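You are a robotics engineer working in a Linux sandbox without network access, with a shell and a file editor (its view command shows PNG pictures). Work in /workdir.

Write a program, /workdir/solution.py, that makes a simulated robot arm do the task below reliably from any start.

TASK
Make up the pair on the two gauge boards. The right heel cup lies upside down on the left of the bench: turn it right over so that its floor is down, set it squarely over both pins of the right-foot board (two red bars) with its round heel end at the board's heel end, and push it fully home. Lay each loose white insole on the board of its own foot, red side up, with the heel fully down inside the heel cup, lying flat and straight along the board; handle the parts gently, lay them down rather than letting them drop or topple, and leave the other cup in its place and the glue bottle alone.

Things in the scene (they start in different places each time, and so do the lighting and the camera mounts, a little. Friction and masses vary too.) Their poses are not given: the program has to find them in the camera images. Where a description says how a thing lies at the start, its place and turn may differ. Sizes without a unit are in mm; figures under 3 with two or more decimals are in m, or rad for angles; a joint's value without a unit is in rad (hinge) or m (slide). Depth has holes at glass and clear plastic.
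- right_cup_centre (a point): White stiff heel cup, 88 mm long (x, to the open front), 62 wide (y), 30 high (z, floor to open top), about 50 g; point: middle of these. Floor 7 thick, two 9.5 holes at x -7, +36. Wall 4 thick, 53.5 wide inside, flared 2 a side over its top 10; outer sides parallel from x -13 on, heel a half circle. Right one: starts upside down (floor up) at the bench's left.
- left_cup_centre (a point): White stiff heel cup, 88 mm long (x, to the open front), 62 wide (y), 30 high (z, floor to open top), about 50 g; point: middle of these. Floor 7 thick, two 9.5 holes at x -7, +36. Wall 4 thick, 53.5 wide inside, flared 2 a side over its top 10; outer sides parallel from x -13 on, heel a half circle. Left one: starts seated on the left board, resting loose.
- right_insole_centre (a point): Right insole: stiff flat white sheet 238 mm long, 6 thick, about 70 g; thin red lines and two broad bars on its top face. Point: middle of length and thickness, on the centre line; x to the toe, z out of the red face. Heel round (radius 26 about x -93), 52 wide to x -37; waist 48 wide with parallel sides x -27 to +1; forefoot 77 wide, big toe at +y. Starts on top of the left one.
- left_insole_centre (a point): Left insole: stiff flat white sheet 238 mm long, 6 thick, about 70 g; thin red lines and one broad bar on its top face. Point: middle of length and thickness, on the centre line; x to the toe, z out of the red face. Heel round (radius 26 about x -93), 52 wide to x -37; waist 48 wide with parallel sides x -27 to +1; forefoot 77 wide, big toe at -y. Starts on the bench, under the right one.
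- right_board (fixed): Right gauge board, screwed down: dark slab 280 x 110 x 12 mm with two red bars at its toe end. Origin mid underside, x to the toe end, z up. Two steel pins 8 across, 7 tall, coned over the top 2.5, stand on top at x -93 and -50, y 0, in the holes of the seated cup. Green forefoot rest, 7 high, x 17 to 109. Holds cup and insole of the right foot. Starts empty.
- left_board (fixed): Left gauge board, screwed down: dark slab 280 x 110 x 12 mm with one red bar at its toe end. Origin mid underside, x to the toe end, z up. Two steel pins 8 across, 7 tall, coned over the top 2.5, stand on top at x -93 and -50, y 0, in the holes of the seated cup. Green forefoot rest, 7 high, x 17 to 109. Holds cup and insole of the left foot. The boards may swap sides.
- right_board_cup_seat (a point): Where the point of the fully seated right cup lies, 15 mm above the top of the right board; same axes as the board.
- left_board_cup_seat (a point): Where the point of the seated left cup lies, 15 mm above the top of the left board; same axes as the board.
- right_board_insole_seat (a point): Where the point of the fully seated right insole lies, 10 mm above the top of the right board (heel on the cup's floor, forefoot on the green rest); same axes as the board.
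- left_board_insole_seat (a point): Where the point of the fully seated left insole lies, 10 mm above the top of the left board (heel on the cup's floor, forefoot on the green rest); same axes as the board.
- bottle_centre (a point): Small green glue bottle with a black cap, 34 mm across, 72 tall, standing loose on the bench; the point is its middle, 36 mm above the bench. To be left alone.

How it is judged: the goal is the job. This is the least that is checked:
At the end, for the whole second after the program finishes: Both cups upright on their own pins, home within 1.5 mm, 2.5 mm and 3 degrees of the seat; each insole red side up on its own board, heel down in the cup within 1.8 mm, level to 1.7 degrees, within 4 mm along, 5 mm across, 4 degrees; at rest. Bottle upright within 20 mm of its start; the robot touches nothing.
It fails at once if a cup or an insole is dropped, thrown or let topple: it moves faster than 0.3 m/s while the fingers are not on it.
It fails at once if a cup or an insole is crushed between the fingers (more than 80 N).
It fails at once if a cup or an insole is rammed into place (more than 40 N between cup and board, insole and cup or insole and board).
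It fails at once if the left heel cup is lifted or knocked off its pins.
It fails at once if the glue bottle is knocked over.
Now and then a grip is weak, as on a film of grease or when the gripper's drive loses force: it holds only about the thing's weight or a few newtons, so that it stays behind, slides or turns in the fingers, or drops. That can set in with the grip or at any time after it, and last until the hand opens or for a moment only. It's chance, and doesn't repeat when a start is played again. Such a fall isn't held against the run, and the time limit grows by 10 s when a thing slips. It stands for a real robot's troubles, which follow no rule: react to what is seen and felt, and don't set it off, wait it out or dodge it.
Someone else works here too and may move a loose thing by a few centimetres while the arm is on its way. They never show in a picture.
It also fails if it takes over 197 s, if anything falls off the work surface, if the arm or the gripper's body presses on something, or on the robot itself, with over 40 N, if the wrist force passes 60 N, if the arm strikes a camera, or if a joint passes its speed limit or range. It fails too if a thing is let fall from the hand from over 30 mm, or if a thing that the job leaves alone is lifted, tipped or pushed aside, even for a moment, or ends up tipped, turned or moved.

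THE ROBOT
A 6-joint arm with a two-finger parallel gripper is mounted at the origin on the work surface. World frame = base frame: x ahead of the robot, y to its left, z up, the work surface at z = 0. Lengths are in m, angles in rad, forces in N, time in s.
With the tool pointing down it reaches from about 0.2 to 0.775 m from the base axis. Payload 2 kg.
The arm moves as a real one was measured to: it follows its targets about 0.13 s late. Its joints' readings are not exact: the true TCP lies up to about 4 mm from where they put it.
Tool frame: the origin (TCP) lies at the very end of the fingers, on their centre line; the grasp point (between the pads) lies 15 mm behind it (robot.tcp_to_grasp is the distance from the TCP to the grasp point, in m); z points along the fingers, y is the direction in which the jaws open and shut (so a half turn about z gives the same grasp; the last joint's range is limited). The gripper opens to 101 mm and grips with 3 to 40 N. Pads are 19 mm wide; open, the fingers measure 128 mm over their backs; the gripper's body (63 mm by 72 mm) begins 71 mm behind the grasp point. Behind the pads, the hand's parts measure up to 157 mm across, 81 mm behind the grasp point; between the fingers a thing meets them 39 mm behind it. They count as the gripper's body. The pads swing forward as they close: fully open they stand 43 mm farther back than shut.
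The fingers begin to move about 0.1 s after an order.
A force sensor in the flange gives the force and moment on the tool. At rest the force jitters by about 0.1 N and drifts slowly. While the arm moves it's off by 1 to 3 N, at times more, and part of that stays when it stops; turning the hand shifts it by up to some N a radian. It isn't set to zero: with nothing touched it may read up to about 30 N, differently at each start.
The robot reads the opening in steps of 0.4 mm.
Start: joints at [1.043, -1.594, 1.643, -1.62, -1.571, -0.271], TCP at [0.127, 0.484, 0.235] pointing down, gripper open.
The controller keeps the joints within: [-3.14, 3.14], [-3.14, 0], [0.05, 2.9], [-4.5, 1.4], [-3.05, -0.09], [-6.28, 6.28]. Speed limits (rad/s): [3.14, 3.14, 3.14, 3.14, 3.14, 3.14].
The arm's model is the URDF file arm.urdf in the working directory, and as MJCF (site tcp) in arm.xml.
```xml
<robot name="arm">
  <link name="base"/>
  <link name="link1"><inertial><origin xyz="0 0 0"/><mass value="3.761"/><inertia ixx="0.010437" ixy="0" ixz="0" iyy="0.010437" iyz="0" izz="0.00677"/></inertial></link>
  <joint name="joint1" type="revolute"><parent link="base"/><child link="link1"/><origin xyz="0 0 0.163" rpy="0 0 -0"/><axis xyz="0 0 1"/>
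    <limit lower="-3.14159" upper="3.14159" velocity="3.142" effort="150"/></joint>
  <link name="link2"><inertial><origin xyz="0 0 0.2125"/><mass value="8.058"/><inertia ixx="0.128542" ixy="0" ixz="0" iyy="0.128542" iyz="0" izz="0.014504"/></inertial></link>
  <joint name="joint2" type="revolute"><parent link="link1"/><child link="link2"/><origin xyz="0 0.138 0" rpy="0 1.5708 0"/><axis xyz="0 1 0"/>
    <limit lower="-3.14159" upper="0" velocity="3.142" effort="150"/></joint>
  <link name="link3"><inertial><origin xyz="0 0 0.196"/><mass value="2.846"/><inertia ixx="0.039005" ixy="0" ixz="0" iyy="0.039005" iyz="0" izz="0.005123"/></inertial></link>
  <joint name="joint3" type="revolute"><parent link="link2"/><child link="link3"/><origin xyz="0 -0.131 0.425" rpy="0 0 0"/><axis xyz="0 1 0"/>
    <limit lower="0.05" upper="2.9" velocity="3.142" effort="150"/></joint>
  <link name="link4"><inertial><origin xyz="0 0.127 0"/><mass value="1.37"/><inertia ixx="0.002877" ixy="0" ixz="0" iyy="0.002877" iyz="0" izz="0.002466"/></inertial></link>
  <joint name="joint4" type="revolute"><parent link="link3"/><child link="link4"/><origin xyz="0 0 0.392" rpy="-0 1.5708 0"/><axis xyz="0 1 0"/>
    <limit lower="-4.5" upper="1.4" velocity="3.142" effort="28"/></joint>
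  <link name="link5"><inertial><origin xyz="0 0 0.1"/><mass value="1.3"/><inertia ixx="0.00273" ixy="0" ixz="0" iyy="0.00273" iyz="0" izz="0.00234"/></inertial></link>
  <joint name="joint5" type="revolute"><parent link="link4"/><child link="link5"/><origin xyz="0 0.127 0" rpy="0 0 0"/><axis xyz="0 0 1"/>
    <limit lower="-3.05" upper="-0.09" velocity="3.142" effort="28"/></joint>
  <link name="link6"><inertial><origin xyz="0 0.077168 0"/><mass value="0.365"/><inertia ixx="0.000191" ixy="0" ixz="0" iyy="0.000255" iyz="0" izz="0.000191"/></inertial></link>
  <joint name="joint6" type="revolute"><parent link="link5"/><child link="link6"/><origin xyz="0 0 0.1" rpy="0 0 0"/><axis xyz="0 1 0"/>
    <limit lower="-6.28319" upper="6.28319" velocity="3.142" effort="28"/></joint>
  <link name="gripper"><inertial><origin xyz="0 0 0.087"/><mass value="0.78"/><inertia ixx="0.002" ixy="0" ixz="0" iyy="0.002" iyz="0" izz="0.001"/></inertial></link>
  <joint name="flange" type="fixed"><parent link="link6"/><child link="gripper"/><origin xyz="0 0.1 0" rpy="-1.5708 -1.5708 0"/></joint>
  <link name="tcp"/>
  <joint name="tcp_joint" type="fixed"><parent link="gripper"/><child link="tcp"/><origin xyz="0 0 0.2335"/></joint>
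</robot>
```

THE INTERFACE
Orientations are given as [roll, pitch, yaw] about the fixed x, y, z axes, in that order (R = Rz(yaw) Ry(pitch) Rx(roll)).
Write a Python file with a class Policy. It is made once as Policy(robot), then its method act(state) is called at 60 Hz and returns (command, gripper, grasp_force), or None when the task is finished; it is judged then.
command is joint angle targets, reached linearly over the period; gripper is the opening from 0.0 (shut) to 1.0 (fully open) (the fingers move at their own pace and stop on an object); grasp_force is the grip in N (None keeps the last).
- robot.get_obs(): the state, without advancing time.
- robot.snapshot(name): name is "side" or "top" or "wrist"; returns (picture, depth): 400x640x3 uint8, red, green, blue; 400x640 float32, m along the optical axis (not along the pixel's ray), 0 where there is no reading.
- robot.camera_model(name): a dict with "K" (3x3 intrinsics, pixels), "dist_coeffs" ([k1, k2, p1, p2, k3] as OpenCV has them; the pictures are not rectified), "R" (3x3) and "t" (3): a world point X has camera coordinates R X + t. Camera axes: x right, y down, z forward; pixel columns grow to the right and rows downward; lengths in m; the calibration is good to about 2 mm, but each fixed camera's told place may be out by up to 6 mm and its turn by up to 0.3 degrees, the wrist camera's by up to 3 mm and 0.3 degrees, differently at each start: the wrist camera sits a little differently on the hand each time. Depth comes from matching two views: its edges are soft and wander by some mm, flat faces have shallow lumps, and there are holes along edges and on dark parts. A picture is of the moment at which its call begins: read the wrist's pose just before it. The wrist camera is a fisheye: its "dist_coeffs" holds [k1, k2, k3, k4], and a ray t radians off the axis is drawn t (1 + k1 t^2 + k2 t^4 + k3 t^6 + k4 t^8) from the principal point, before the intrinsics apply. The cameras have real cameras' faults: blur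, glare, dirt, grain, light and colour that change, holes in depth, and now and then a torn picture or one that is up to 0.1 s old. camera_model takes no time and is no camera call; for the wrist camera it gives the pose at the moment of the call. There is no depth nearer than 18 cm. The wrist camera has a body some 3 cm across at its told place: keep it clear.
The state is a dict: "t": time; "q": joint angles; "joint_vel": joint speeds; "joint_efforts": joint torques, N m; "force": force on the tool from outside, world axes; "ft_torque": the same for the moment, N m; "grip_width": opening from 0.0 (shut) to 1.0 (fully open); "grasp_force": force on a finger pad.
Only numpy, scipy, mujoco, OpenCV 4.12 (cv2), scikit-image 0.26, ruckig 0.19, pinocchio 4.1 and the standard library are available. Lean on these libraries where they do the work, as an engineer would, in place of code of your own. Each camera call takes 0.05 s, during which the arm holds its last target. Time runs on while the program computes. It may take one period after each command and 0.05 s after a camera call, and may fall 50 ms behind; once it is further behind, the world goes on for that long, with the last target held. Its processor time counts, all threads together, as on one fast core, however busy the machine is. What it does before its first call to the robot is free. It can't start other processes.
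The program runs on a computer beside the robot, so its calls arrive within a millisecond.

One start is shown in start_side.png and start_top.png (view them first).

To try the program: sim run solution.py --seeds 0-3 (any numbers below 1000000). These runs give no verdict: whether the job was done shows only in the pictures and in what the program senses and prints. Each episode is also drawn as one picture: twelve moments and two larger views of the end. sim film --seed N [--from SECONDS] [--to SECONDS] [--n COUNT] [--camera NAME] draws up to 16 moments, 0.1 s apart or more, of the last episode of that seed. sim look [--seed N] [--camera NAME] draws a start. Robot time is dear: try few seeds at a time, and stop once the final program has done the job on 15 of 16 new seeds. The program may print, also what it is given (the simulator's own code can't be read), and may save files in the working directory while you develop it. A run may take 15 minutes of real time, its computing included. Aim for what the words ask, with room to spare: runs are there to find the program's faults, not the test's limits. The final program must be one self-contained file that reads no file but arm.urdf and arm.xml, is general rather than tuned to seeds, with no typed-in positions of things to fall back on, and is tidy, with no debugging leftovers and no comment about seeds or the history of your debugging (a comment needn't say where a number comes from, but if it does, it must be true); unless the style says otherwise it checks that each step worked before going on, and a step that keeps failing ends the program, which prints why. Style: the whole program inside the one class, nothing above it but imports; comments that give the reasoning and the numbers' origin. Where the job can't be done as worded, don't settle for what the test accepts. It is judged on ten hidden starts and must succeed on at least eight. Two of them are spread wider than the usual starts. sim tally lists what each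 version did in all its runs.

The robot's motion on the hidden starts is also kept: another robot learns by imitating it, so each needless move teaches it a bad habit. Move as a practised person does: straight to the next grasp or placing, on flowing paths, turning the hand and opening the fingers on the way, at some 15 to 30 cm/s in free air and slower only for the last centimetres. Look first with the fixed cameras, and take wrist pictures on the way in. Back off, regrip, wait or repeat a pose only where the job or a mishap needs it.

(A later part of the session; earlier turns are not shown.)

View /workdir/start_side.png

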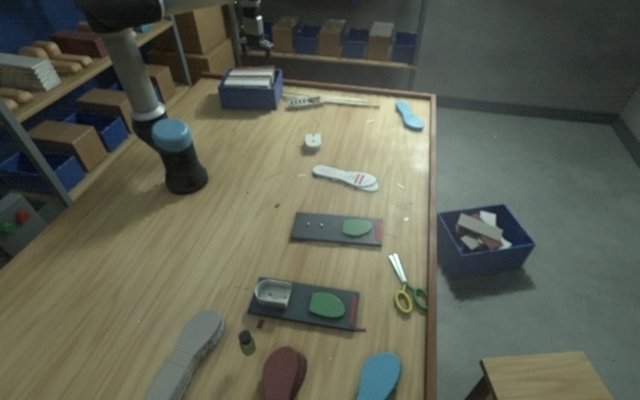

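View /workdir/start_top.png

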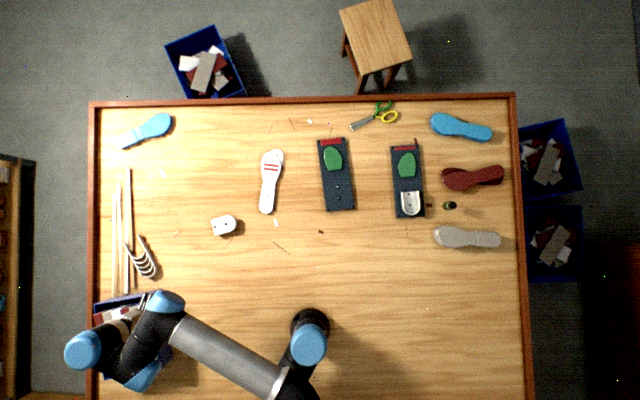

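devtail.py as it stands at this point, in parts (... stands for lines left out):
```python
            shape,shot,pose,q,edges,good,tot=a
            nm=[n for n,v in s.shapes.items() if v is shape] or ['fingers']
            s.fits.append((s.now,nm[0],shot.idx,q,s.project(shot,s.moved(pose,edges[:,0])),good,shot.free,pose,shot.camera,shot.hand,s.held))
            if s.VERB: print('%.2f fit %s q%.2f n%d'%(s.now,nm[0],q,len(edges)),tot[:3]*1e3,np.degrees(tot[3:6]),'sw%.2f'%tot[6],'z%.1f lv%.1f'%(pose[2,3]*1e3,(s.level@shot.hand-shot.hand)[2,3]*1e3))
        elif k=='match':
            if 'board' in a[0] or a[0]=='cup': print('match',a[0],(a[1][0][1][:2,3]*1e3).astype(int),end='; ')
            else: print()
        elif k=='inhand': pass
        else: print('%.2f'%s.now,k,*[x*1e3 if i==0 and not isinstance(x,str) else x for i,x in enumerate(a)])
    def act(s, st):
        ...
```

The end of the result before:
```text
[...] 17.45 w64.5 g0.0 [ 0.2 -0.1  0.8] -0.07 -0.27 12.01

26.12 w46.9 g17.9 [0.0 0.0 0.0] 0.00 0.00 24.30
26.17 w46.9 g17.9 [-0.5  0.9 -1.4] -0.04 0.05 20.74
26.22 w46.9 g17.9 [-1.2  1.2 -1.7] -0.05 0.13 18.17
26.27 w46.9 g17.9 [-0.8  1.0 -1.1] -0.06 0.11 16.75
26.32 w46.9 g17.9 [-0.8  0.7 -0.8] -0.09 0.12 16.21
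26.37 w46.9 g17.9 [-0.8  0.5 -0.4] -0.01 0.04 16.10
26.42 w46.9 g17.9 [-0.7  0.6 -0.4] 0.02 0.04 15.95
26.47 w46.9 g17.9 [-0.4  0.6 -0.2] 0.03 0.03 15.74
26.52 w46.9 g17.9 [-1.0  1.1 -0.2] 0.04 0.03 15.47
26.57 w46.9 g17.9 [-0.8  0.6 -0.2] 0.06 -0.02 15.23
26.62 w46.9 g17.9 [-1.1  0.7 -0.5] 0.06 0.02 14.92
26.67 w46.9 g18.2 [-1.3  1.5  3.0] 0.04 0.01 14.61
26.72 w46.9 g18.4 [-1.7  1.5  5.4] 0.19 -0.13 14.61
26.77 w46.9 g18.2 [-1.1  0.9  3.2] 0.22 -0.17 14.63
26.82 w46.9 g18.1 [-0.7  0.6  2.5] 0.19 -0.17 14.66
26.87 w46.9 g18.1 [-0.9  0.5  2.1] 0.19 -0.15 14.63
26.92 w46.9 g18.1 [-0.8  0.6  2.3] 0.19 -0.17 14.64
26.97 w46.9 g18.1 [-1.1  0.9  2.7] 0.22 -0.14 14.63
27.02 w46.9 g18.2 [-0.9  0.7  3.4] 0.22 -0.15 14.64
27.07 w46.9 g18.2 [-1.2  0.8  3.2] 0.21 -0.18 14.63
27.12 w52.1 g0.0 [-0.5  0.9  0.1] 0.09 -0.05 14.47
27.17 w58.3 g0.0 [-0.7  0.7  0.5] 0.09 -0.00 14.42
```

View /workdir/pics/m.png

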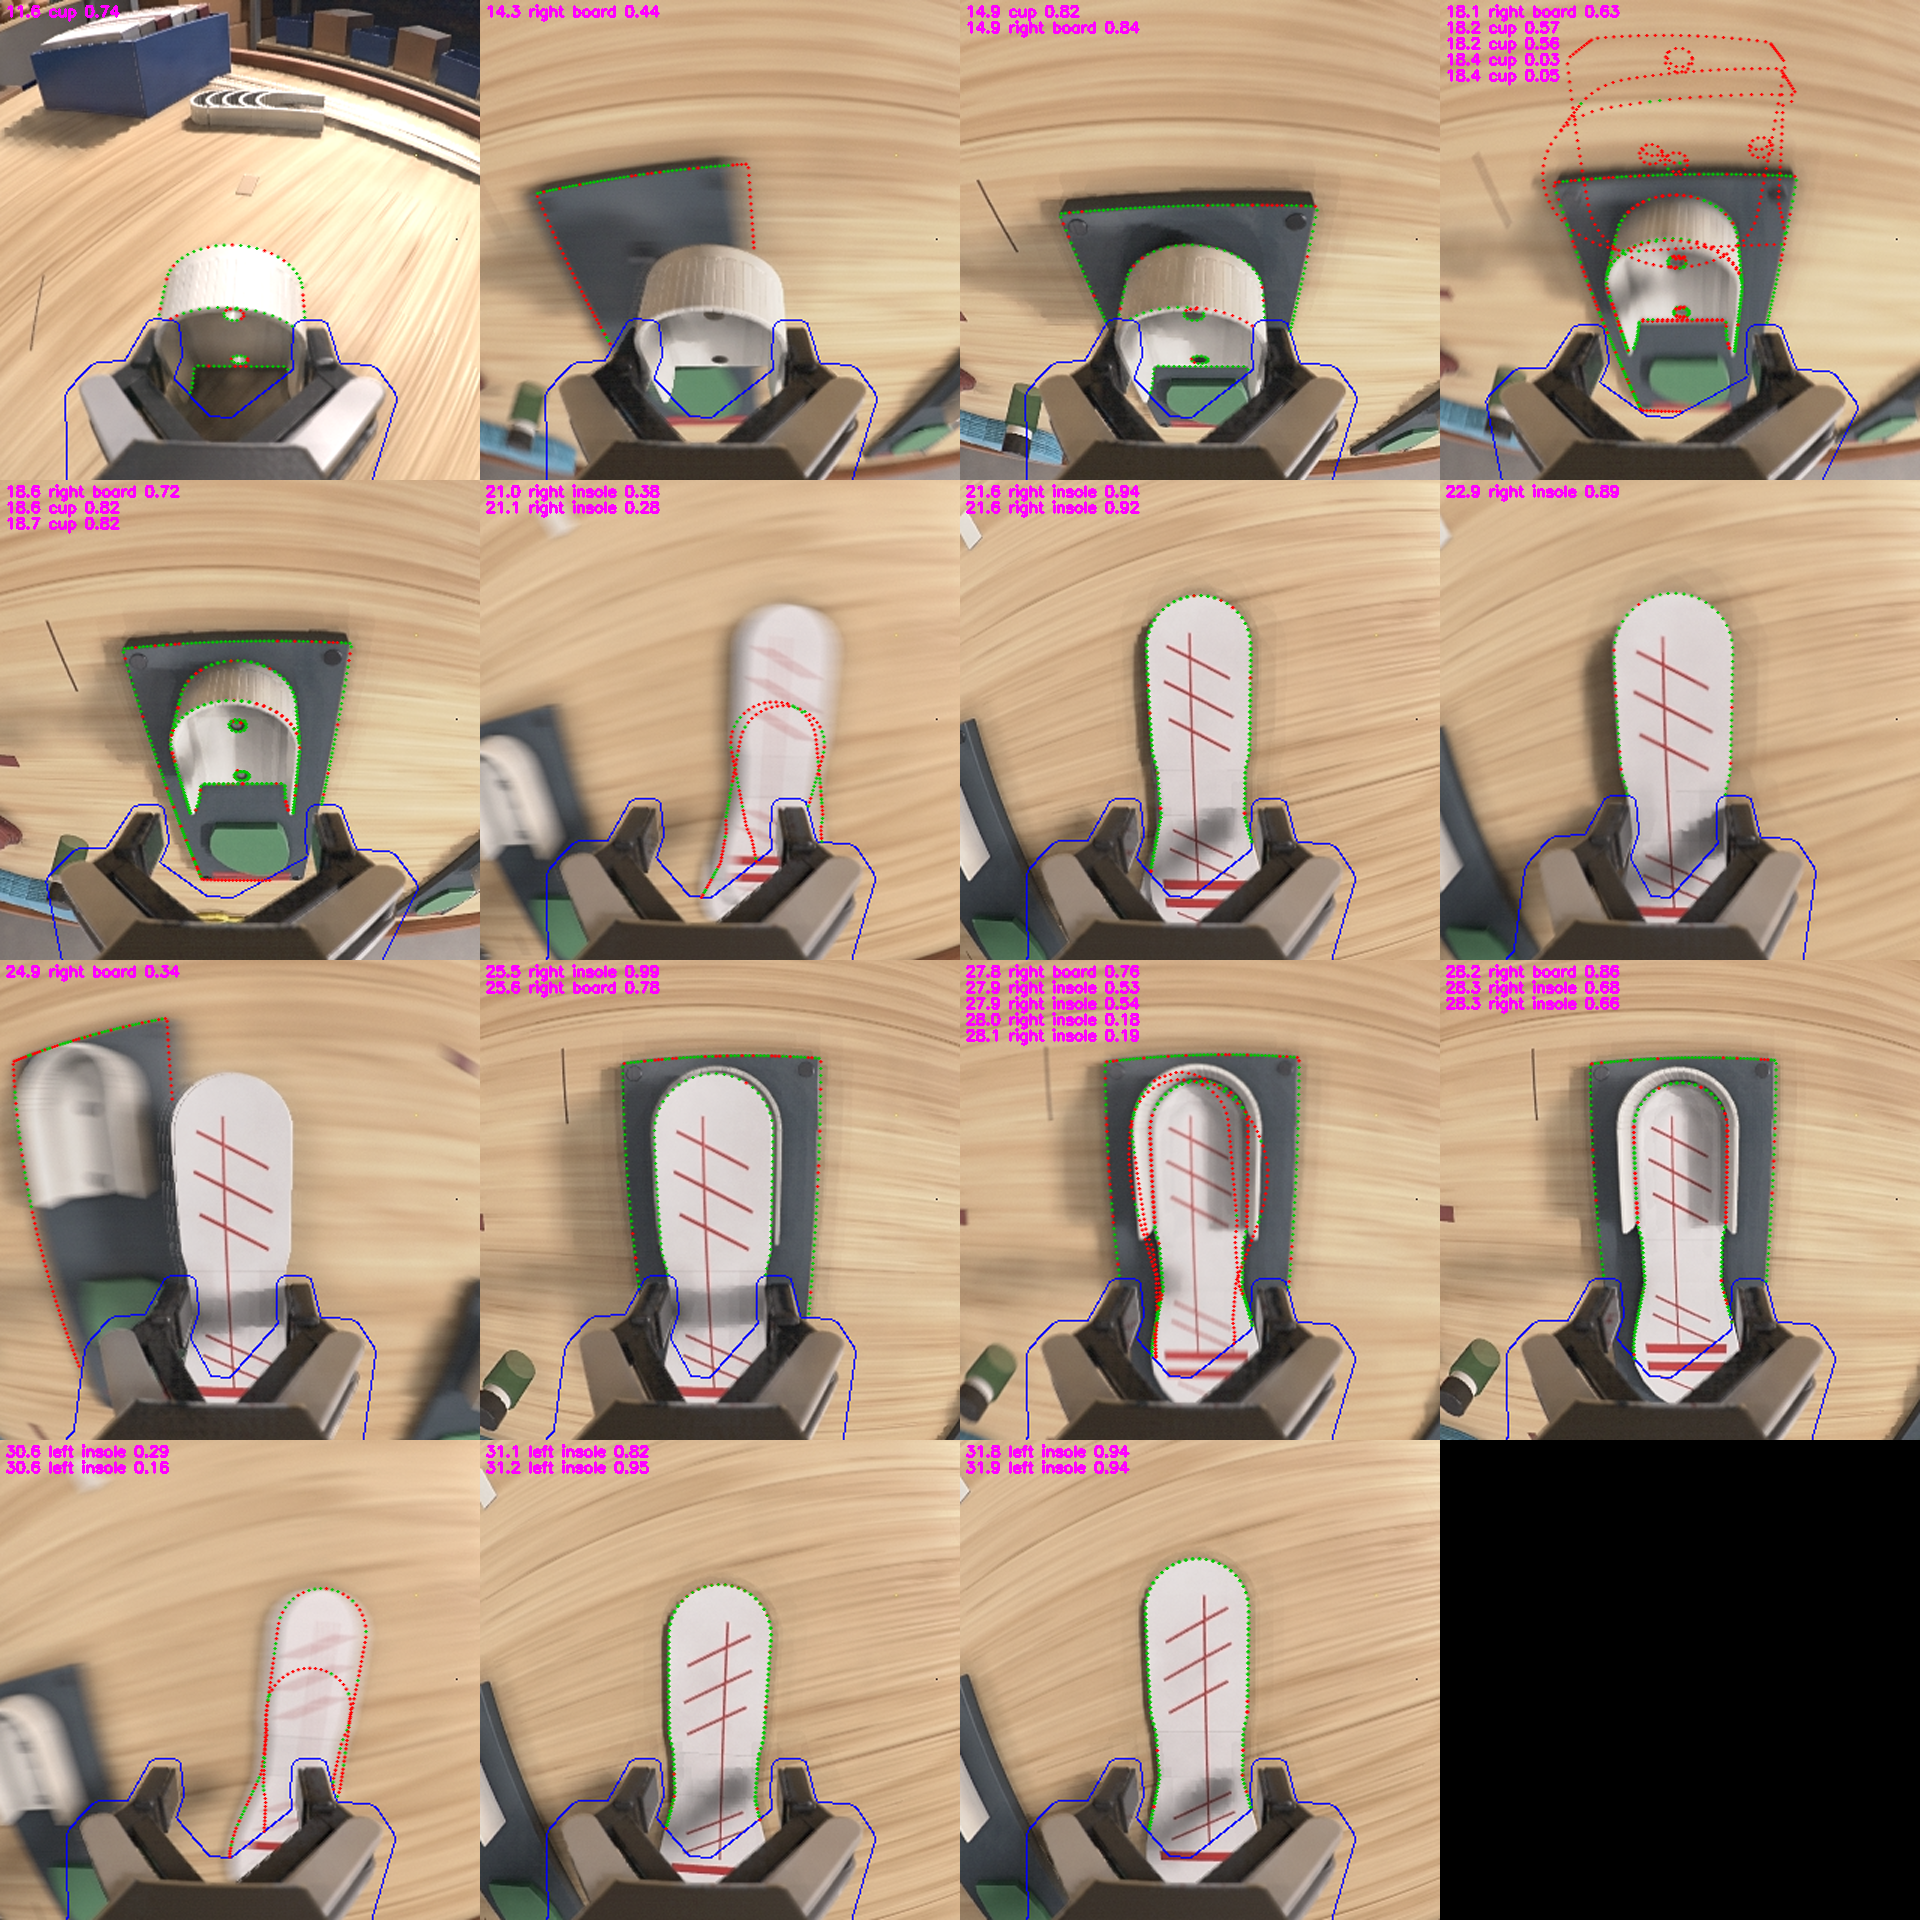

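```bash
cd /workdir; cat > bars.py <<'E'
from refit import *
for key in sys.argv[1:]:
  d,p=load(key)
  for nm in ('right insole','left insole'):
    f=[f for f in d['fits'] if f[1]==nm and f[3]>.8 and f[10] is None and f[7][2,3]<.012]
    if not f: continue
    f=f[0];sh=shot(d,p,f[2]);out=[]
    for y in (-.012,0,.012):
        x=np.arange(.04,.08,.0002);P=np.c_[x,0*x+y,0*x+.003];c=cv2.remap(sh.picture.astype('f4'),p.project(sh,p.moved(f[7],P))[None],None,cv2.INTER_LINEAR)[0]
        r=(c[:,0]/sh.wood[0]-c[:,1]/sh.wood[1])/(c[:,0]/sh.wood[0]+c[:,1]/sh.wood[1]);red=r>.1
        out.append((x[1:][np.diff(red)]*1e3).round(1).tolist()+[round(float(r.max()),2),round(float(np.percentile(r,20)),2)])
    print(key,nm,out)
E
python bars.py 49_-27; sed -n '/def bring_home/,/def note/p' solution.py | wc -l
```

```text
49_-27 right insole [[48.6, 56.4, 64.4, 72.8, 0.42, -0.06], [48.6, 56.6, 64.8, 72.8, 0.42, -0.06], [42.6, 43.0, 48.6, 56.8, 0.43, -0.05]]
49_-27 left insole [[56.8, 64.6, 0.41, -0.06], [56.8, 64.6, 0.42, -0.06], [57.2, 63.4, 0.3, -0.06]]
153
```

```bash
cd /workdir; python - <<'E'
exec(open('ed.py').read())
rep("import os\n","import os\nimport time\n")
rep('''    class GiveUp(Exception):''','''    class Blocked(Mishap):
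        """The hand or the part in it met something."""

    class Lost(Mishap):
        """The part is no longer where it was believed to be."""

    class GiveUp(Exception):''')
rep('''        self.state, self.now = state, state["t"]
''','''        self.state, self.now, self.began = state, state["t"], time.process_time()
''')
between("    def bring_home","    def seat(",'''    def bring_home(self, name):
        """Picks and places a part until it is seen on its seat."""
        mishap, count = None, 0
        while True:
            try:
                if mishap:
                    yield from self.recover(name, mishap)
                    mishap = None
                plan = yield from self.pick(name)
                yield from self.place(name, plan)
                if plan.final:
                    yield from self.check_seated(name)
                    return
            except self.Mishap as why:
                mishap, count = why, count + 1
                print(f"{self.now:.1f} s, {name}: {why}")
                self.halt()
                if count > self.TRIES:
                    raise self.GiveUp(f"the {name} went wrong {count} times, last: {why}")

''')
between("    def pick(","    # ----------------------------------------------------------------- planning",'''    def pick(self, name):
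        """Goes to a stand-off, looks from there, and closes in on the part as it then lies."""
        plan = self.plan(name)
        for _ in range(4):
            self.opening = max(plan.opening, self.opening if plan.in_place else 0)
            yield from self.travel(plan.standoff, skip=name if plan.in_place else None)
            yield from self.settle()
            yield from self.look_at(name)
            before, plan = plan, self.plan(name)
            if self.gap(plan.standoff, before.standoff) < 0.025:
                break
        else:
            raise self.Mishap("it does not stay where it was seen")
        self.opening = plan.opening
        self.stroke(self.goal(plan.standoff))
        yield from self.finish_strokes(0.35)
        self.stroke(self.goal(plan.grasp), speed=0.12)
        yield from self.finish_strokes(0.05, limit=8)
        yield from self.close(plan.width)
        self.held, self.in_hand, self.width = name, plan.in_hand, plan.width
        return plan

    def close(self, width):
        """Shuts the fingers, which must stop at the part's width and bear on it."""
        self.opening, self.grip = 0.0, self.GRIP
        widths, start = deque(maxlen=4), self.now
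        while self.now - start < 1.5:
            yield
            widths.append(self.state["grip_width"] * self.STROKE)
            if widths[-1] < width - 0.005:
                raise self.Mishap("the fingers closed on nothing")
            if self.now - start > 0.25 and np.ptp(widths) < 0.0003 and self.state["grasp_force"] > 0.5:
                break
        if abs(widths[-1] - width) > 0.0025:        # the pads give about 1 mm on an insole's thin edges
            raise self.Mishap(f"the fingers stopped at {widths[-1] / self.MM:.0f} mm")
        if self.state["grasp_force"] < self.GRIP / 2:
            raise self.Mishap("the grip is weak")

    def hand_for(self, pose, height):
        """The hand's pose that brings the held part to the given height above pose."""
        in_hand = self.in_hand
        if self.held != "cup":
            # An insole that has pitched in the pads is levelled by what it is laid on; tilting
            # the hand instead would put a corner of the fingertips under its sole.
            pads = np.array([0, 0, -self.set_back(self.width) - 0.002])
            anchor = self.moved(np.linalg.inv(in_hand), pads)
            in_hand = self.matrix([0, 0, 0, np.arctan2(in_hand[1, 0], in_hand[0, 0]), 0, 0])
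            in_hand[:3, 3] = pads - in_hand[:3, :3] @ anchor
        return self.frame(0, 0, height) @ pose @ np.linalg.inv(in_hand)

    def place(self, name, plan):
        """Carries the held part to just above its next place, aims it there and lays it down."""
        # An insole's heel waits above the cup's rim (23 over its floor), the cup above the pins (7).
        hover = 0.031 if name != "cup" else 0.016 if plan.final else 0.010
        pins = 0.007 if name == "cup" and plan.final else 0
        goal = self.seat(name) if plan.final else plan.spot
        yield from self.travel(self.hand_for(goal, hover), on_rise=self.check_lift)
        # Depth along the camera's line of sight is what it judges worst, so a retry shifts that way.
        for shift in (0, 0.0015, -0.0015 if pins else 0.003):
            goal = (yield from self.line_up(name, plan, hover)) @ self.frame(shift * plan.final, 0, 0)
            try:
                yield from self.lower(goal, pins)
                break
            except self.Blocked as why:
                print(f"{self.now:.1f} s, {name}: {why}")
                self.stroke(self.goal(self.hand_for(goal, hover)), speed=0.08)
        else:
            raise self.Mishap("it does not go down into its place")
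        # After the first quarter turn the fingers open wider, to swing round the standing cup.
        yield from self.release(goal, 0.012 if plan.final else 0.028)

    def line_up(self, name, plan, hover):
        """Measures the held part and its place in one picture, starts the correction, returns the place."""
        for _ in range(4):
            yield from self.settle()
            shot = yield from self.shoot()
            seen = yield from self.locate_in_hand(shot)
            if plan.final:
                seen &= yield from self.locate_board(self.board_of(name), shot)
            goal = self.seat(name) if plan.final else plan.spot
            if not seen:
                continue
            if not self.can_set_down(goal):
                raise self.Mishap("it has turned too far in the fingers")
            self.stroke(self.goal(self.hand_for(goal, hover)))
            if self.gap(shot.hand, self.hand_for(goal, hover)) < 0.014:
                return goal
        raise self.Mishap("it could not be lined up with its place")

    def lower(self, goal, pins):
        """Quickly to 2.5 mm short of the first thing that can be touched, then by feel."""
        yield from self.finish_strokes(0.2)
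        self.stroke(self.goal(self.hand_for(goal, pins + 0.0025)), speed=0.08)
        yield from self.finish_strokes(0.12, limit=6)
        floor = self.goal(self.hand_for(goal, 0))[2]
        short = (yield from self.press(floor - 0.005, push=10 if pins else 5)) - floor
        self.note("pressed", short)
        if short > 0.003:       # on the pins' cones it would be 4.5 mm or more
            raise self.Blocked(f"it stopped {short / self.MM:.0f} mm above its place")

    def release(self, pose, margin):
        """Opens the fingers round the part lying at pose and returns once they are off it."""
        self.pose[self.held], self.held = pose, None
        self.opening, start = self.width + margin, self.now
        while self.state["grip_width"] * self.STROKE < self.width + 0.004:
            if self.now - start > 2:
                raise self.GiveUp("the fingers do not open")
            yield

    def check_lift(self):
        """While the part can still be put straight back, checks that it sits in the hand as planned."""
        yield from self.finish_strokes(0.35)
        planned = self.in_hand
        shot = yield from self.shoot()
        seen = yield from self.locate_in_hand(shot)
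        if not seen or self.gap(planned, self.in_hand) > 0.009 or self.state["grasp_force"] < self.GRIP / 2:
            raise self.Mishap("it is not held firmly")

    def check_seated(self, name):
        """Rises from the seat and compares part and board in one picture."""
        self.stroke(self.aim + [0, 0, 0.045, 0, 0, 0], speed=0.15)
        yield from self.finish_strokes(0.12)
        for _ in range(3):
            shot = yield from self.shoot()
            if (yield from self.locate_board(self.board_of(name), shot)):
                # Half of a seated insole's outline is white on white, so less of it is asked for.
                pose, quality = yield from self.fit_lying(name, shot, self.seat(name))
                off = np.linalg.inv(self.seat(name)) @ pose
                turn = np.degrees(Rotation.from_matrix(off[:3, :3]).as_rotvec())
                self.note("home", off[:3, 3], turn)
                limits = [2, 2, 1.5, 2.5, 2.5, 3] if name == "cup" else [3, 3.5, 1.5, 1.5, 1.2, 3]
                if quality > 0.4 and np.all(np.abs(np.append(off[:3, 3] / self.MM, turn)) < limits):
                    self.pose[name] = pose
                    return
            yield from self.settle()
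        raise self.Lost("it is not seen lying on its seat")

    def recover(self, name, mishap):
        """Gets back to an open hand and a part lying at a known place."""
        if self.held:
            yield from self.put_down(name)
            return
        self.opening = max(self.opening, self.state["grip_width"] * self.STROKE + 0.014, 0.06)
        if isinstance(mishap, self.Lost):
            yield from self.find_again(name)
        else:
            start = self.now
            while self.now - start < 0.3:       # the fingers let go before the hand moves
                yield
            if isinstance(mishap, self.Blocked):
                self.stroke(self.goal(np.linalg.inv(self.level) @ self.hand @ self.frame(0, 0, -0.03)))

    def put_down(self, name):
        """Lays a badly held part down to take it afresh: an insole where it came from, the cup on
        the face it is nearest to. With a light grip the bench can level it before the fingers open."""
        yield from self.settle()
        shot = yield from self.shoot()
        yield from self.locate_in_hand(shot)
        spot = self.pose[name]
        if name == "cup":
            now = shot.hand @ self.in_hand
            x, y = self.bare_bench(name, now)
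            spots = [self.on_bench(x, y, self.heading(now @ rest.axes), rest.axes)
                     for rest in sorted(self.rests.values(), key=lambda rest: -(now @ rest.axes)[2, 2])[:2]]
            spot = next((spot for spot in spots if self.can_set_down(spot)), spots[0])
        yield from self.travel(self.hand_for(spot, 0.012))
        yield from self.finish_strokes()
        self.grip = self.GRIP / 3
        yield from self.press(self.goal(self.hand_for(spot, -0.015))[2], push=6)
        yield from self.release(spot, 0.018)

    def find_again(self, name):
        """Looks down on where a part was lost; failing that, asks the fixed cameras where to look."""
        place = self.pose[name][:2, 3]
        for attempt in range(3):
            if attempt:
                shots = [(yield from self.shoot())] + self.fixed_shots()
                guesses = yield from self.guesses(name, shots, None)
                if len(guesses) < attempt:
                    break
                place = guesses[attempt - 1][:2, 3]
            # From 0.13 m up, with the hand 30 mm past it, the camera has the place well in view.
            view = self.matrix([*place, 0.13, self.aim[3], 0, 0]) @ self.frame(-0.03, 0, 0)
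            yield from self.travel(view)
            yield from self.settle()
            for _ in range(2):
                if (yield from self.search(name, (yield from self.shoot()), (*place, 0.18))):
                    return
        raise self.GiveUp(f"the {name} is lost, or lies in a way the hand cannot take it")

    def note(self, *what):
        pass

''')
rep('''            back = 0.02 if plan.in_place else 0.04 if name == "cup" else 0.025
''','''            # From 45 mm back the part is beyond the 18 cm within which the camera has no depth.
            back = 0.02 if plan.in_place else 0.045
''')
rep("plan.spot = self.free_spot(name, pose, axes, then)","""# Set down so that the hand swings across the line to the arm's base: that needs least reach.
                x, y = self.bare_bench(name, pose)
                plan.spot = self.on_bench(x, y, np.arctan2(y, x) + np.pi / 2,
                                          axes @ self.frame(0, 0, 0, 0, -np.radians(then)))""")
between("    def free_spot","    def can_reach",'''    def bare_bench(self, name, pose):
        """The nearest place to pose with room for the cup and in easy reach."""
        bare = cv2.dilate(self.terrain(name), self.disc(0.05)) < 0.004
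        radius = np.hypot(self.map_x, self.map_y)
        cost = np.hypot(self.map_x - pose[0, 3], self.map_y - pose[1, 3])
        cost[~bare | (radius < 0.4) | (radius > 0.72)] = np.inf
        if np.isinf(cost.min()):
            raise self.GiveUp("there is no bare bench to turn the cup on")
        return self.map_x.flat[cost.argmin()], self.map_y.flat[cost.argmin()]

    def on_bench(self, x, y, yaw, axes):
        """The pose of the cup lying on the bench with the last of axes up and the first along yaw."""
        pose = self.frame(x, y, 0, yaw) @ axes.T
        pose[2, 3] = -self.moved(pose, self.shapes["cup"].edges[:, 0])[:, 2].min()
        return pose

    def can_set_down(self, pose):
        """Whether the held part can be brought to pose with the fingertips still above its underside."""
        hand = self.hand_for(pose, 0)
        underside = self.moved(pose, self.shapes[self.held].edges[:, 0])[:, 2].min()
        clear = self.held != "cup" or self.moved(hand, self.tip_points(self.width))[:, 2].min() > underside + 0.001
        return clear and self.can_reach(hand, self.held)

''')
rep('''    def body_points(self):''','''    def tip_points(self, opening):
        """Outer corners of the fingertips, in the tool frame."""
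        return np.array([[x, y * (opening / 2 + 0.012), -self.set_back(opening)]
                         for x in (-0.0095, 0.0095) for y in (-1, 1)])

    def body_points(self):''')
between('''        start, goal = self.aim.copy(), self.goal(hand)''','''        if self.held:
            points = np.vstack''','''        if self.gap(hand, self.hand, radius=0) > 0.1:
            self.level = np.eye(4)      # the bench's tilt as seen here says nothing about it there
        start, goal = self.aim.copy(), self.goal(hand)
        points = np.vstack([self.tip_points(self.width if self.held else self.opening), self.body_points()])
''')
between('''        if self.held and self.state["grip_width"]''','''        forces = np.array(self.forces)''','''        if self.held and self.state["grip_width"] * self.STROKE < self.width - 0.004:
            name, self.held = self.held, None
            left_at = np.linalg.inv(self.level) @ self.hand @ self.in_hand
            if self.gap(left_at, self.pose[name]) < 0.02:
                raise self.Mishap("it stayed behind")
            self.pose[name] = left_at
            raise self.Lost("it slipped out of the fingers")
''')
rep('raise self.Mishap("the hand met something")','raise self.Blocked("the hand met something")')
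between("    def press(","    # ------------------------------------------------------------------- seeing",'''    def press(self, lowest, push):
        """Lowers the held part by feel until it bears push newtons; returns the hand's height.

        Held parts were measured to give 1 mm for 10 to 30 N, so with the arm's delay 9 mm/s keeps
        the first touch under 15 N, and 0.3 mm/s per N is a stable gain for yielding to the
        pins' cones and the cup's flare.
        """
        zero = np.mean(list(self.forces)[-6:], axis=0)
        heights, touching, start = deque(maxlen=9), False, self.now
        while self.now - start < 6 and self.hand[2, 3] > lowest:
            force = self.hand[:3, :3] @ (np.mean(list(self.forces)[-2:], axis=0) - zero)
            heights.append(self.hand[2, 3])
            still = np.ptp(heights) < 0.00015
            if not touching and force[2] > 3:
                touching, self.strokes, self.aim[2] = True, [], heights[-1] - 0.0003
            elif touching and force[2] < 1 and heights[0] - heights[-1] > 0.0002:
                touching = False
            if not touching:
                self.aim[2] -= 0.009 * self.PERIOD
            elif force[2] > 0.7 * push and still:
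                break
            else:
                sideways = force[:2] - np.clip(force[:2], -1, 1)        # beyond the sensor's wander
                self.aim[:3] += 0.0003 * self.PERIOD * np.append(sideways, force[2] - push)
            self.watch(28)
            yield
        return self.hand[2, 3]

    def breathe(self):
        """Lets a period pass if the computing has used up half of this one."""
        if self.strokes and time.process_time() - self.began > self.PERIOD / 2:
            yield

''')
rep('''        self.prepare(shot)
        yield
''','''        self.prepare(shot)
        yield from self.breathe()
''')
rep('''            quality = np.mean(good & (contrast > 0.03))
            yield
''','''            quality = np.mean(good & (contrast > 0.03))
            if len(rows) > len(edges) + 15:
                quality = min(quality, np.mean(np.abs(wanted - rows @ change)[len(edges):] < 3))
            yield from self.breathe()
''')
rep('''        Returns the pose and the share of the outline that was found where it should be.''','''        Returns the pose and the share of the outline, or of the depth if less, that agrees with it.''')
rep('''            wanted, trust = offset - total[6], ''','''            wanted, trust = offset - shape.swell - total[6], ''')
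rep("def shape(self, edges, faces, skin, channels, solid=None):","def shape(self, edges, faces, skin, channels, solid=None, swell=0.0):")
rep("channels=np.array(channels, np.float32),\n","channels=np.array(channels, np.float32), swell=swell,\n")
rep("return self.shape(edges, [], skin, (1, 0))","# Blur eats into the dark slab: views from several heights agreed on 0.3 pixels.\n        return self.shape(edges, [], skin, (1, 0), swell=-0.3)")
rep('''yaw))
        yield

''','''yaw))
            yield from self.breathe()

''')
rep('''@ relief.pose))
                yield
''','''@ relief.pose))
                yield from self.breathe()
''')
rep('''                yield from self.locate("cup", shots[0], search=True)
''','''                # Heel and front differ little in depth; the outline settles it if the cup is in view.
                yield from self.search("cup", shots[0], (*self.pose["cup"][:2, 3], 0.02), ["over"])
''')
between("    def locate(self","    def fit_lying",'''    def look_at(self, name):
        """Fixes a loose part's pose from the stand-off, searching round it if it has been moved."""
        for _ in range(2):
            shot = yield from self.shoot()
            pose, quality = yield from self.fit_lying(name, shot, self.pose[name])
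            if quality > 0.65:
                self.pose[name] = pose
                return
            rests = [self.rest_of(self.pose[name]).name] if name == "cup" else None
            if (yield from self.search(name, shot, (*self.pose[name][:2, 3], 0.07), rests)):
                return
        raise self.Lost("it is not seen where it was")

    def search(self, name, shot, around, rests=None):
        """Updates a part's pose to the guess that its outline bears out best; returns whether any did."""
        best = 0.55
        for guess in (yield from self.guesses(name, [shot], around, rests))[:8]:
            pose, quality = yield from self.fit_lying(name, shot, guess, (6, 6, 3, 5, 5, 6))
            if quality > best:
                best, self.pose[name] = quality, pose
            if quality > 0.78:
                break
        return best > 0.55

    def guesses(self, name, shots, around, rests=None):
        """Poses at which the depth suggests a part, likeliest first. It may lean on other things."""
        heights, seen = self.height_map(shots)
        # The left insole's place is only a guess as long as the right one may lie on it.
        ground = self.terrain(name, "left insole" if name == "right insole" else None)
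        above = heights - cv2.GaussianBlur(ground, (3, 3), 0.8)
        if name == "cup":
            trials = [(self.reliefs[rest], above) for rest in rests or self.rests]
        else:
            floors = (0.006, 0) if name == "right insole" else (0,)
            trials = [(self.reliefs[name], np.clip(above - floor, 0, 0.006)) for floor in floors]
        found = []
        for relief, relative in trials:
            for cost, pose in (yield from self.match(relief, relative, seen, around, 3)):
                # A plane through what the depth has beyond the relief gives the height and the lean.
                flat = pose @ np.linalg.inv(relief.pose)
                tops = relief.points[relief.points[:, 2] > 0.9 * relief.points[:, 2].max()]
                known = self.sample(seen, self.moved(flat, tops)) > 0
                if cost < 0.6 and known.sum() > 10:
                    tops = tops[known]
                    extra = self.sample(heights, self.moved(flat, tops)) - tops[:, 2]
                    plane = least_squares(lambda p: tops[:, :2] @ p[:2] + p[2] - extra, [0, 0, np.median(extra)],
                                          loss="cauchy", f_scale=0.002, max_nfev=8).x
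                    found.append((cost, pose if name == "cup" and abs(plane[2]) < 0.004 else
                                  flat @ self.frame(0, 0, plane[2], 0, -plane[0], plane[1]) @ relief.pose))
        return [pose for _, pose in sorted(found, key=lambda pair: pair[0])]

''')
between("    def fit_lying","    # ------------------------------------------------------------------- shapes",'''    def fit_lying(self, name, shot, pose, spread=(5, 5, 2, 2, 2, 5)):
        """Fits a loose part freely, and then, if it is nearly level, as lying flat."""
        shape = self.shapes[name]
        pose, quality = yield from self.fit(shape, shot, pose, spread, (8, 4, 2, 2))
        axes = self.rest_of(pose).axes if name == "cup" else np.eye(4)
        lying = pose @ axes
        if quality > 0.3 and lying[2, 2] > np.cos(np.radians(2.5 if name == "cup" else 1.2)):
            pose = self.frame(*pose[:3, 3], self.heading(lying)) @ axes.T
            bottom = self.moved(pose, shape.edges[:, 0])[:, 2].min()
            on_bench = name == "cup" and bottom < 0.003
            pose[2, 3] -= bottom * on_bench
            spread = (2, 2, 0.2 if on_bench else 2, 0.05, 0.05, 2)
            pose, quality = yield from self.fit(shape, shot, pose, spread, (2, 2))
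        if name != "cup" and not self.bars_agree(name, shot, pose):
            quality = 0.0
        return pose, quality

    def bars_agree(self, name, shot, pose):
        """Whether an insole's broad bars, if in view, are those of its foot.

        In wrist pictures the right one's lie at x = 52.5 and 68.5 and the left one's between them.
        """
        points = np.array([[x, y, 3] for x in (52.5, 60.5, 68.5) for y in range(-12, 13, 4)]) * self.MM
        seen = self.visible(self.shapes[name], shot, pose, points, shot.free)
        middle = (np.arange(len(points)) // 7 == 1)[seen]
        if middle.sum() < 3 or (~middle).sum() < 3:
            return True
        u, v = np.rint(self.project(shot, self.moved(pose, points[seen]))).astype(int).T
        red, green, _ = (shot.picture[v, u] / shot.wood).T
        redness = (red - green) / (red + green + 0.01)
        contrast = np.median(redness[middle]) - np.median(redness[~middle])
        return (contrast if name == "left insole" else -contrast) > 0.05

    def locate_board(self, name, shot):
        mask = shot.free.copy()
        if self.held:
            self.blank(mask, shot, self.moved(shot.hand @ self.in_hand, self.shapes[self.held].edges[:, 0]))
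        pose, quality = yield from self.fit(self.shapes[name], shot, self.pose[name], (8, 8, 0.7, 0.1, 0.1, 2),
                                            (16, 8, 4, 2, 2), mask=mask, use_depth=False)
        if quality > 0.5:
            self.pose[name] = self.frame(*pose[:2, 3], 0, self.heading(pose))
        return quality > 0.5

    def locate_in_hand(self, shot):
        """Updates the held part's pose in the hand; returns whether it was seen.

        It is mostly where the grasp put it. If not, the pads have let it slide or pitch.
        """
        shape, axes = self.shapes[self.held], shot.hand[:3, :3]
        believed = shot.hand @ self.in_hand

        def fit(start, spread, reaches):
            return self.fit(shape, shot, start, spread, reaches, axes, use_depth=False)

        firm, firm_quality = yield from fit(believed, (1, 1, 0.5, 0.5, 0.7, 1), (4, 2, 2))
        pose, quality = yield from fit(believed, (4, 1, 4, 1, 5, 1), (8, 4, 2, 2))
        if firm_quality > quality - 0.07:
            pose, quality = firm, firm_quality
        if quality < 0.6:
            pads = shot.hand @ self.frame(0, 0, -self.set_back(self.width) - (0.012 if self.held == "cup" else 0.002))
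            slides = [(0, 0, 0), (0, 0, -0.008)] if self.held == "cup" else [0.008 * k * axes[:, 0] for k in (-1, 0, 1)]
            for pitch in np.radians(sorted(range(-60, 61, 10), key=abs)):
                for slide in slides:
                    start = self.frame(*slide) @ pads @ self.frame(0, 0, 0, 0, pitch) @ np.linalg.inv(pads) @ believed
                    other, other_quality = yield from fit(start, (5, 1, 5, 1, 8, 1), (8, 5, 3, 2))
                    if other_quality > quality + 0.03:
                        pose, quality = other, other_quality
                if quality > 0.72:
                    break
        self.note("inhand", quality, np.linalg.inv(believed) @ pose)
        if quality > 0.5:
            self.in_hand = np.linalg.inv(shot.hand) @ pose
        return quality > 0.5

''')
rep('''    def terrain(self, skip=None):
        """Height map of all that stands on the bench, but for one part."""''','''    def terrain(self, *skip):
        """Height map of all that stands on the bench, but for the parts named."""''')
rep("if name != skip and name != self.held:","if name not in skip and name != self.held:")
rep('''    @staticmethod
    def moved(''','''    @staticmethod
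    def heading(pose):
        """Yaw read from the y axis, which pitching in the jaws leaves alone."""
        return np.arctan2(-pose[0, 1], pose[1, 1])

    @staticmethod
    def moved(''')
rep('''            pose = rest.axes.T.copy()
            pose[2, 3] = -self.moved(pose, self.shapes["cup"].skin)[:, 2].min()
            reliefs[name] = self.relief("cup", pose)
''','''            reliefs[name] = self.relief("cup", self.on_bench(0, 0, 0, rest.axes))
''')
save()
s=open('devtail.py').read()
s=s.replace("elif k=='inhand': pass","elif k=='inhand': print('%.2f inhand q%.2f'%(s.now,a[0]),a[1][:3,3]*1e3,np.degrees(cv2.Rodrigues(a[1][:3,:3])[0].ravel()))")
s=s.replace("            if s.VERB: print(","            if s.VERB and s.held!=nm[0] and tuple(np.round(np.degrees(tot[3:5]),1))!=(9,9): print(")
open('devtail.py','w').write(s)
E
sh mk.sh; sim run dev.py --seeds 0-1
```

```text
seed 0: stopped at 35.94 s: the program stopped with an error, or used up its computing time (35.94 s, 0.28 s of it while the program computed)
  peaks (forces smoothed over 0.04 s; joint_speed as a share of its limit): {'wrist_N': 9.77, 'joint_speed': 0.54}
  printed:
    Traceback (most recent call last):
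      File "/workdir/dev.py", line 1233, in act
        pickle.dump(dict(log=s.log,fits=s.fits,raw=s.raw,cpu=s.cpu,mount=s.mount),open('/workdir/data/run_%s.pkl'%key,'wb')); print('saved',key)
        ~~~~~~~~~~~^^^^^^^^^^^^^^^^^^^^^^^^^^^^^^^^^^^^^^^^^^^^^^^^^^^^^^^^^^^^^^^^^^^^^^^^^^^^^^^^^^^^^^^^^^^^^^^^^^^^^^^^^
    OSError: [Errno 27] File too large
    0.10 fit fingers q0.71 n80 [ 0.13 -2.38  3.9 ] [0.02 0.06 0.09] sw-0.08 z238.8 lv0.1
    match left board [657  18]; match right board [ 487 -271]; match cup [483 354]; 
    0.25 fit cup q0.36 n137 [-3.14  4.9  -0.3 ] [ -0.43   1.98 -14.73] sw0.01 z14.7 lv-0.2
    0.25 fit cup q0.33 n138 [-0.52  0.1  -0.06] [ 0.    0.   -1.29] sw-0.02 z14.9 lv-0.2
    0.25 fit cup q0.79 n141 [-9.71 12.7  -0.1 ] [0.81 0.65 5.87] sw0.03 z14.9 lv-0.2
    0.25 fit cup q0.77 n140 [ 0.02 -0.03 -0.01] [0.   0.   0.09] sw-0.02 z15.0 lv-0.2
    0.25 fit cup q0.35 n142 [-17.22  -3.8   -0.02] [-0.5   1.44  0.5 ] sw0.11 z15.0 lv-0.2
    0.25 fit cup q0.41 n143 [-0.65 -0.21 -0.04] [0.   0.   1.33] sw0.21 z15.0 lv-0.2
    2.46 fit cup q0.85 n123 [ 3.98 -3.74  0.22] [ 0.23  0.36 -0.54] sw0.12 z15.2 lv-0.9
    2.46 fit cup q0.81 n124 [-0.1   0.03  0.12] [0.   0.   0.01] sw0.16 z15.1 lv-0.9
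    3.94 inhand q0.78 [-0.87  0.07 -2.27] [ 0.65 -1.17 -0.34]
    6.11 inhand q0.81 [-0.13 -0.05  0.03] [0.06 0.35 0.14]
    7.78 pressed -5.026315254361276
    10.11 fit cup q0.76 n172 [ 4.41 -2.2   0.64] [0.08 0.13 0.47] sw0.08 z44.6 lv-1.0
    10.11 fit cup q0.78 n172 [-0.2   0.14  0.17] [-0.   -0.    0.15] sw0.11 z44.2 lv-1.0
    11.34 inhand q0.80 [-0.65 -0.12  0.11] [-0.06  0.12 -0.04]
    14.51 inhand q0.80 [ 0.07  0.07 -0.02] [-0.07 -0.17  0.09]
    14.51 fit right board q0.80 n100 [ 1.87 -1.21 -0.41] [ 0.02 -0.02  0.6 ] sw-0.05 z-0.4 lv2.0
    16.34 pressed 0.5408366548460241
    17.18 fit right board q0.64 n174 [-0.2  -0.22  0.03] [ 0.   -0.01  0.11] sw0.03 z0.0 lv1.9
    17.19 fit cup q0.71 n174 [ 1.31 -0.19  0.04] [-0.68 -1.05 -0.14] sw0.20 z27.0 lv1.9
    17.21 fit cup q0.57 n174 [-0.32  0.02  0.18] [-0.01 -0.    0.03] sw0.19 z27.2 lv1.9
    17.21 home [ 0.98 -0.23  0.22] [-0.01 -0.   -0.12]
    19.82 fit right insole q0.95 n116 [-0.8   0.88 -0.08] [-0.32  0.15  1.34] sw0.06 z8.9 lv0.2
    19.82 fit right insole q0.96 n116 [0.01 0.   0.04] [-0.    0.    0.01] sw0.08 z9.0 lv0.2
    21.24 inhand q0.87 [-0.23 -0.19  0.11] [-0.04  0.21 -0.14]
    23.79 inhand q0.91 [0.31 0.09 0.11] [-0.05  0.12 -0.01]
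    23.79 fit right board q0.82 n129 [ 1.84  0.8  -0.37] [ 0.   -0.01  0.18] sw-0.10 z-0.4 lv0.2
    24.88 pressed 0.37744456626962775
    25.71 fit right board q0.74 n126 [ 0.15 -0.11  0.12] [ 0.    0.   -0.04] sw0.04 z0.1 lv0.1
    25.74 fit right insole q0.63 n115 [0.42 0.02 0.11] [-0.61 -0.24  0.08] sw0.12 z22.1 lv0.1
    25.74 fit right insole q0.59 n116 [0.04 0.01 0.  ] [-0.   -0.01  0.07] sw0.17 z22.1 lv0.1
    25.74 home [ 0.46 -0.01  0.11] [-0.   -0.01  0.14]
    28.29 fit left insole q0.95 n110 [12.26 -7.71  0.18] [-0.22 -0.08 -2.04] sw0.06 z3.2 lv0.2
    28.29 fit left insole q0.97 n110 [ 0.02 -0.01 -0.05] [-0.   -0.01 -0.01] sw0.07 z3.1 lv0.2
    29.91 inhand q0.91 [-0.28 -0.21  0.06] [-0.    0.09 -0.12]
    31.28 inhand q0.96 [0.16 0.07 0.03] [0.01 0.02 0.08]
    31.28 fit left board q0.71 n130 [ 1.11  0.59 -0.13] [ 0.   -0.01  1.75] sw-0.03 z-0.1 lv0.2
    32.48 pressed 0.47757320388526137
    33.33 fit left board q0.49 n123 [ 5.07 -0.79  0.29] [-0.    0.   -0.14] sw0.09 z0.3 lv0.1
    33.44 fit left board q0.54 n123 [ 5.35 -0.85  0.16] [-0.   -0.01 -0.35] sw0.06 z0.2 lv0.2
    33.44 fit left insole q0.72 n116 [-4.95  0.94  0.09] [-0.6   0.07  0.07] sw0.08 z22.1 lv0.2
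    33.44 fit left insole q0.71 n117 [ 0.01  0.01 -0.01] [-0.   -0.    0.03] sw0.10 z22.1 lv0.2
    33.44 home [-5.01  0.42  0.09] [-0.  -0.   0.1]
    33.56 fit left board q0.53 n123 [ 0.08 -0.06  0.2 ] [-0.   -0.    0.04] sw0.07 z0.2 lv0.2
    33.56 fit left insole q0.72 n115 [-4.93  0.96  0.15] [-0.35 -0.05  0.06] sw0.11 z22.1 lv0.2
    33.56 fit left insole q0.74 n115 [-0.03  0.   -0.03] [-0.   -0.   -0.01] sw0.10 z22.1 lv0.2
    33.56 home [-5.04  0.44  0.12] [-0.   -0.    0.05]
    33.6 s, left insole: it is not seen lying on its seat
    34.61 fit left insole q0.26 n68 [7.07 8.81 0.34] [-0.81 -1.11  0.23] sw0.03 z22.1 lv-0.0
    34.61 fit left insole q0.14 n66 [0.13 0.53 0.02] [-0.01 -0.05  0.16] sw-0.00 z0.2 lv-0.0
    34.66 fit left insole q0.11 n73 [7.91 2.26 0.23] [-0.51 -0.6  -2.46] sw-0.05 z22.6 lv-0.0
    34.66 fit left insole q0.24 n50 [-3.07 -1.59 -0.46] [ 0.73 -0.19 -2.27] sw0.01 z-3.3 lv-0.0
    34.66 fit left insole q0.14 n59 [ 0.5  -5.88  0.12] [1.08 1.16 1.76] sw0.01 z0.2 lv-0.0
    35.26 fit left insole q0.16 n76 [-0.6   8.22 -0.19] [-0.23 -0.17  2.1 ] sw-0.03 z21.8 lv-0.1
    35.26 fit left insole q0.23 n56 [-0.96 -2.42 -0.5 ] [ 3.37  0.41 -6.35] sw-0.00 z-0.3 lv-0.1
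    35.31 fit left insole q0.33 n72 [ 9.25  4.92 -0.21] [-0.7  -0.35 -1.99] sw0.02 z21.5 lv-0.0
    35.31 fit left insole q0.32 n72 [0.36 0.05 0.78] [-0.    0.   -0.28] sw0.04 z22.2 lv-0.0
    35.31 fit left insole q0.18 n49 [0.39 0.26 0.07] [ 0.67  0.62 -2.98] sw-0.00 z-1.4 lv-0.0
    35.89 fit left insole q0.24 n68 [ 3.41  5.06 -0.28] [-1.81 -1.18 -3.68] sw0.07 z21.6 lv-0.1
    35.89 fit left insole q0.25 n53 [ 0.72 -4.73 -0.03] [0.51 0.11 0.18] sw-0.00 z-3.8 lv-0.1
    35.89 fit left insole q0.34 n59 [-2.25 -6.77 -0.55] [ 1.72  0.42 -0.85] sw0.00 z-1.2 lv-0.1
    35.94 fit left insole q0.24 n66 [-5.24 -2.98  0.99] [-1.63 -1.82 -5.05] sw0.05 z22.3 lv-0.1
    35.94 fit left insole q0.20 n69 [-3.17 -5.71 -0.59] [ 2.29  0.36 -1.32] sw0.01 z-2.1 lv-0.1
    Stopped: the left insole is lost, or lies in a way the hand cannot take it
seed 1: ran (36.11 s, 0.47 s of it while the program computed)
  peaks (forces smoothed over 0.04 s; joint_speed as a share of its limit): {'wrist_N': 21.47, 'joint_speed': 0.71}
  printed:
    0.10 fit fingers q0.79 n80 [-2.65 -1.07  3.23] [0.02 0.06 0.08] sw0.02 z241.1 lv-2.9
    match left board [ 471 -206]; match right board [558   3]; match cup [525 365]; 
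    0.25 fit cup q0.77 n141 [-1.52  2.16 -0.04] [-0.34  0.52 -0.02] sw-0.01 z15.0 lv-2.6
    0.25 fit cup q0.80 n141 [-0.08  0.   -0.01] [-0.    0.    0.27] sw-0.03 z15.0 lv-2.6
    2.61 fit cup q0.81 n128 [-1.18 -3.    0.23] [0.08 0.06 0.04] sw0.13 z15.2 lv-1.0
    2.61 fit cup q0.80 n128 [ 0.01 -0.    0.12] [0.   0.   0.07] sw0.16 z15.1 lv-1.0
    4.01 inhand q0.78 [-0.74  0.2  -2.03] [ 0.84 -0.85 -0.3 ]
    6.17 inhand q0.66 [ 0.08 -0.14 -0.06] [-0.01  0.23  0.24]
    7.04 pressed 1.2774522147198688
    9.29 fit cup q0.75 n169 [ 3.73 -1.31  1.15] [0.44 0.32 0.42] sw0.21 z45.1 lv-2.2
    9.29 fit cup q0.74 n172 [-0.46  0.45  0.29] [ 0.    0.   -0.04] sw0.26 z44.3 lv-2.2
    10.61 inhand q0.74 [-0.61 -0.09  0.08] [ 0.09 -0.1  -0.02]
    12.99 inhand q0.88 [-0.59  0.11  0.45] [-0.3   0.09  0.03]
    12.99 fit right board q0.58 n99 [ 1.99 -2.09  0.38] [0.   0.01 0.45] sw0.07 z0.4 lv1.2
    14.57 pressed 0.8853391538911453
    14.7 s, cup: the hand met something
    16.24 fit cup q0.83 n175 [1.37 0.23 0.29] [-0.33 -0.13  0.17] sw0.15 z27.3 lv-0.1
    16.24 fit cup q0.81 n175 [-0.01  0.04 -0.01] [-0.   -0.01 -0.06] sw0.18 z27.3 lv-0.1
    17.48 inhand q0.84 [-0.69  0.03  0.68] [ 0.07 -0.12 -0.03]
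    17.86 inhand q0.80 [-0.37  0.08  0.47] [-0.17  0.15 -0.07]
    17.86 fit right board q0.60 n98 [ 0.82  0.79 -0.99] [ 0.   -0.04  0.02] sw-0.20 z-1.0 lv0.2
    19.54 pressed 1.3979857361682366
    20.38 fit right board q0.50 n126 [-0.04  0.41 -0.65] [ 0.01 -0.    0.26] sw-0.19 z-0.6 lv2.7
    20.51 fit right board q0.69 n131 [ 0.27  0.31 -0.95] [ 0.01 -0.01  0.13] sw-0.28 z-1.0 lv0.0
    20.51 fit cup q0.83 n175 [ 0.58 -0.45  0.3 ] [-0.19 -0.27  0.12] sw0.17 z27.3 lv0.0
    20.51 fit cup q0.86 n175 [-0.03  0.02  0.05] [-0.   -0.01 -0.04] sw0.23 z27.3 lv0.0
    20.51 home [ 0.55 -0.43  0.35] [-0.   -0.01  0.08]
    21.98 fit right insole q0.87 n116 [0.11 0.7  0.17] [-0.14 -0.12  2.2 ] sw0.16 z9.2 lv-1.1
    21.98 fit right insole q0.87 n116 [ 0.01  0.   -0.04] [-0.   -0.   -0.01] sw0.17 z9.1 lv-1.1
    23.44 inhand q0.79 [-0.42  0.09  0.2 ] [-0.06  0.57 -0.02]
    24.88 inhand q0.94 [ 0.12 -0.36  0.21] [-0.05 -0.01 -0.28]
    24.88 fit right board q0.79 n131 [-0.48 -0.8  -0.95] [ 0.01 -0.01 -0.2 ] sw-0.29 z-1.0 lv-1.0
    26.44 pressed -5.193808511314778
    27.27 fit right board q0.52 n126 [-0.14 -0.04 -0.32] [ 0.01 -0.    0.02] sw-0.10 z-0.3 lv-1.0
    27.31 fit right insole q0.82 n112 [1.02 0.29 0.33] [ 0.51 -0.18  0.3 ] sw0.16 z22.3 lv-1.0
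    27.31 fit right insole q0.84 n112 [ 0.03 -0.02 -0.14] [ 0.   -0.   -0.04] sw0.15 z22.2 lv-1.0
    27.31 home [1.05 0.28 0.19] [ 0.   -0.    0.26]
    28.74 fit left insole q0.15 n117 [-3.   -0.33  0.11] [ 0.69  0.23 -0.62] sw0.04 z3.1 lv-1.0
    28.74 fit left insole q0.94 n112 [0.76 0.6  0.16] [0.49 0.11 0.73] sw0.07 z3.2 lv-1.0
    28.74 fit left insole q0.84 n112 [ 0.03 -0.01 -0.08] [ 0.   -0.   -0.03] sw0.07 z3.1 lv-1.0
    30.57 inhand q0.82 [-0.48  0.25  0.04] [-0.03  0.41  0.05]
    32.86 inhand q0.86 [ 0.27 -0.37  0.62] [-0.05  1.62 -0.63]
    32.86 fit left board q0.73 n129 [ 3.83 -1.26 -0.72] [ 0.01 -0.02  1.15] sw-0.21 z-0.7 lv-0.9
    33.94 pressed 1.3451580887321162
    34.77 fit left board q0.57 n127 [-0.07  0.13 -0.23] [ 0.    0.   -0.01] sw-0.08 z-0.2 lv-1.1
    34.79 fit left insole q0.85 n114 [ 0.75 -0.15  0.31] [ 0.49 -0.09  0.42] sw0.11 z22.3 lv-1.1
    34.81 fit left insole q0.81 n114 [-0.04 -0.02 -0.09] [ 0.   -0.    0.01] sw0.09 z22.2 lv-1.1
    34.81 home [ 0.69 -0.25  0.22] [ 0.   -0.01  0.43]
    Done: the cup and both insoles were seen on their seats.
    saved 56_0
seed 0 drawn, picture: /workdir/pics/film_25_0.png
seed 1 drawn, picture: /workdir/pics/film_25_1.png
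2 run
```

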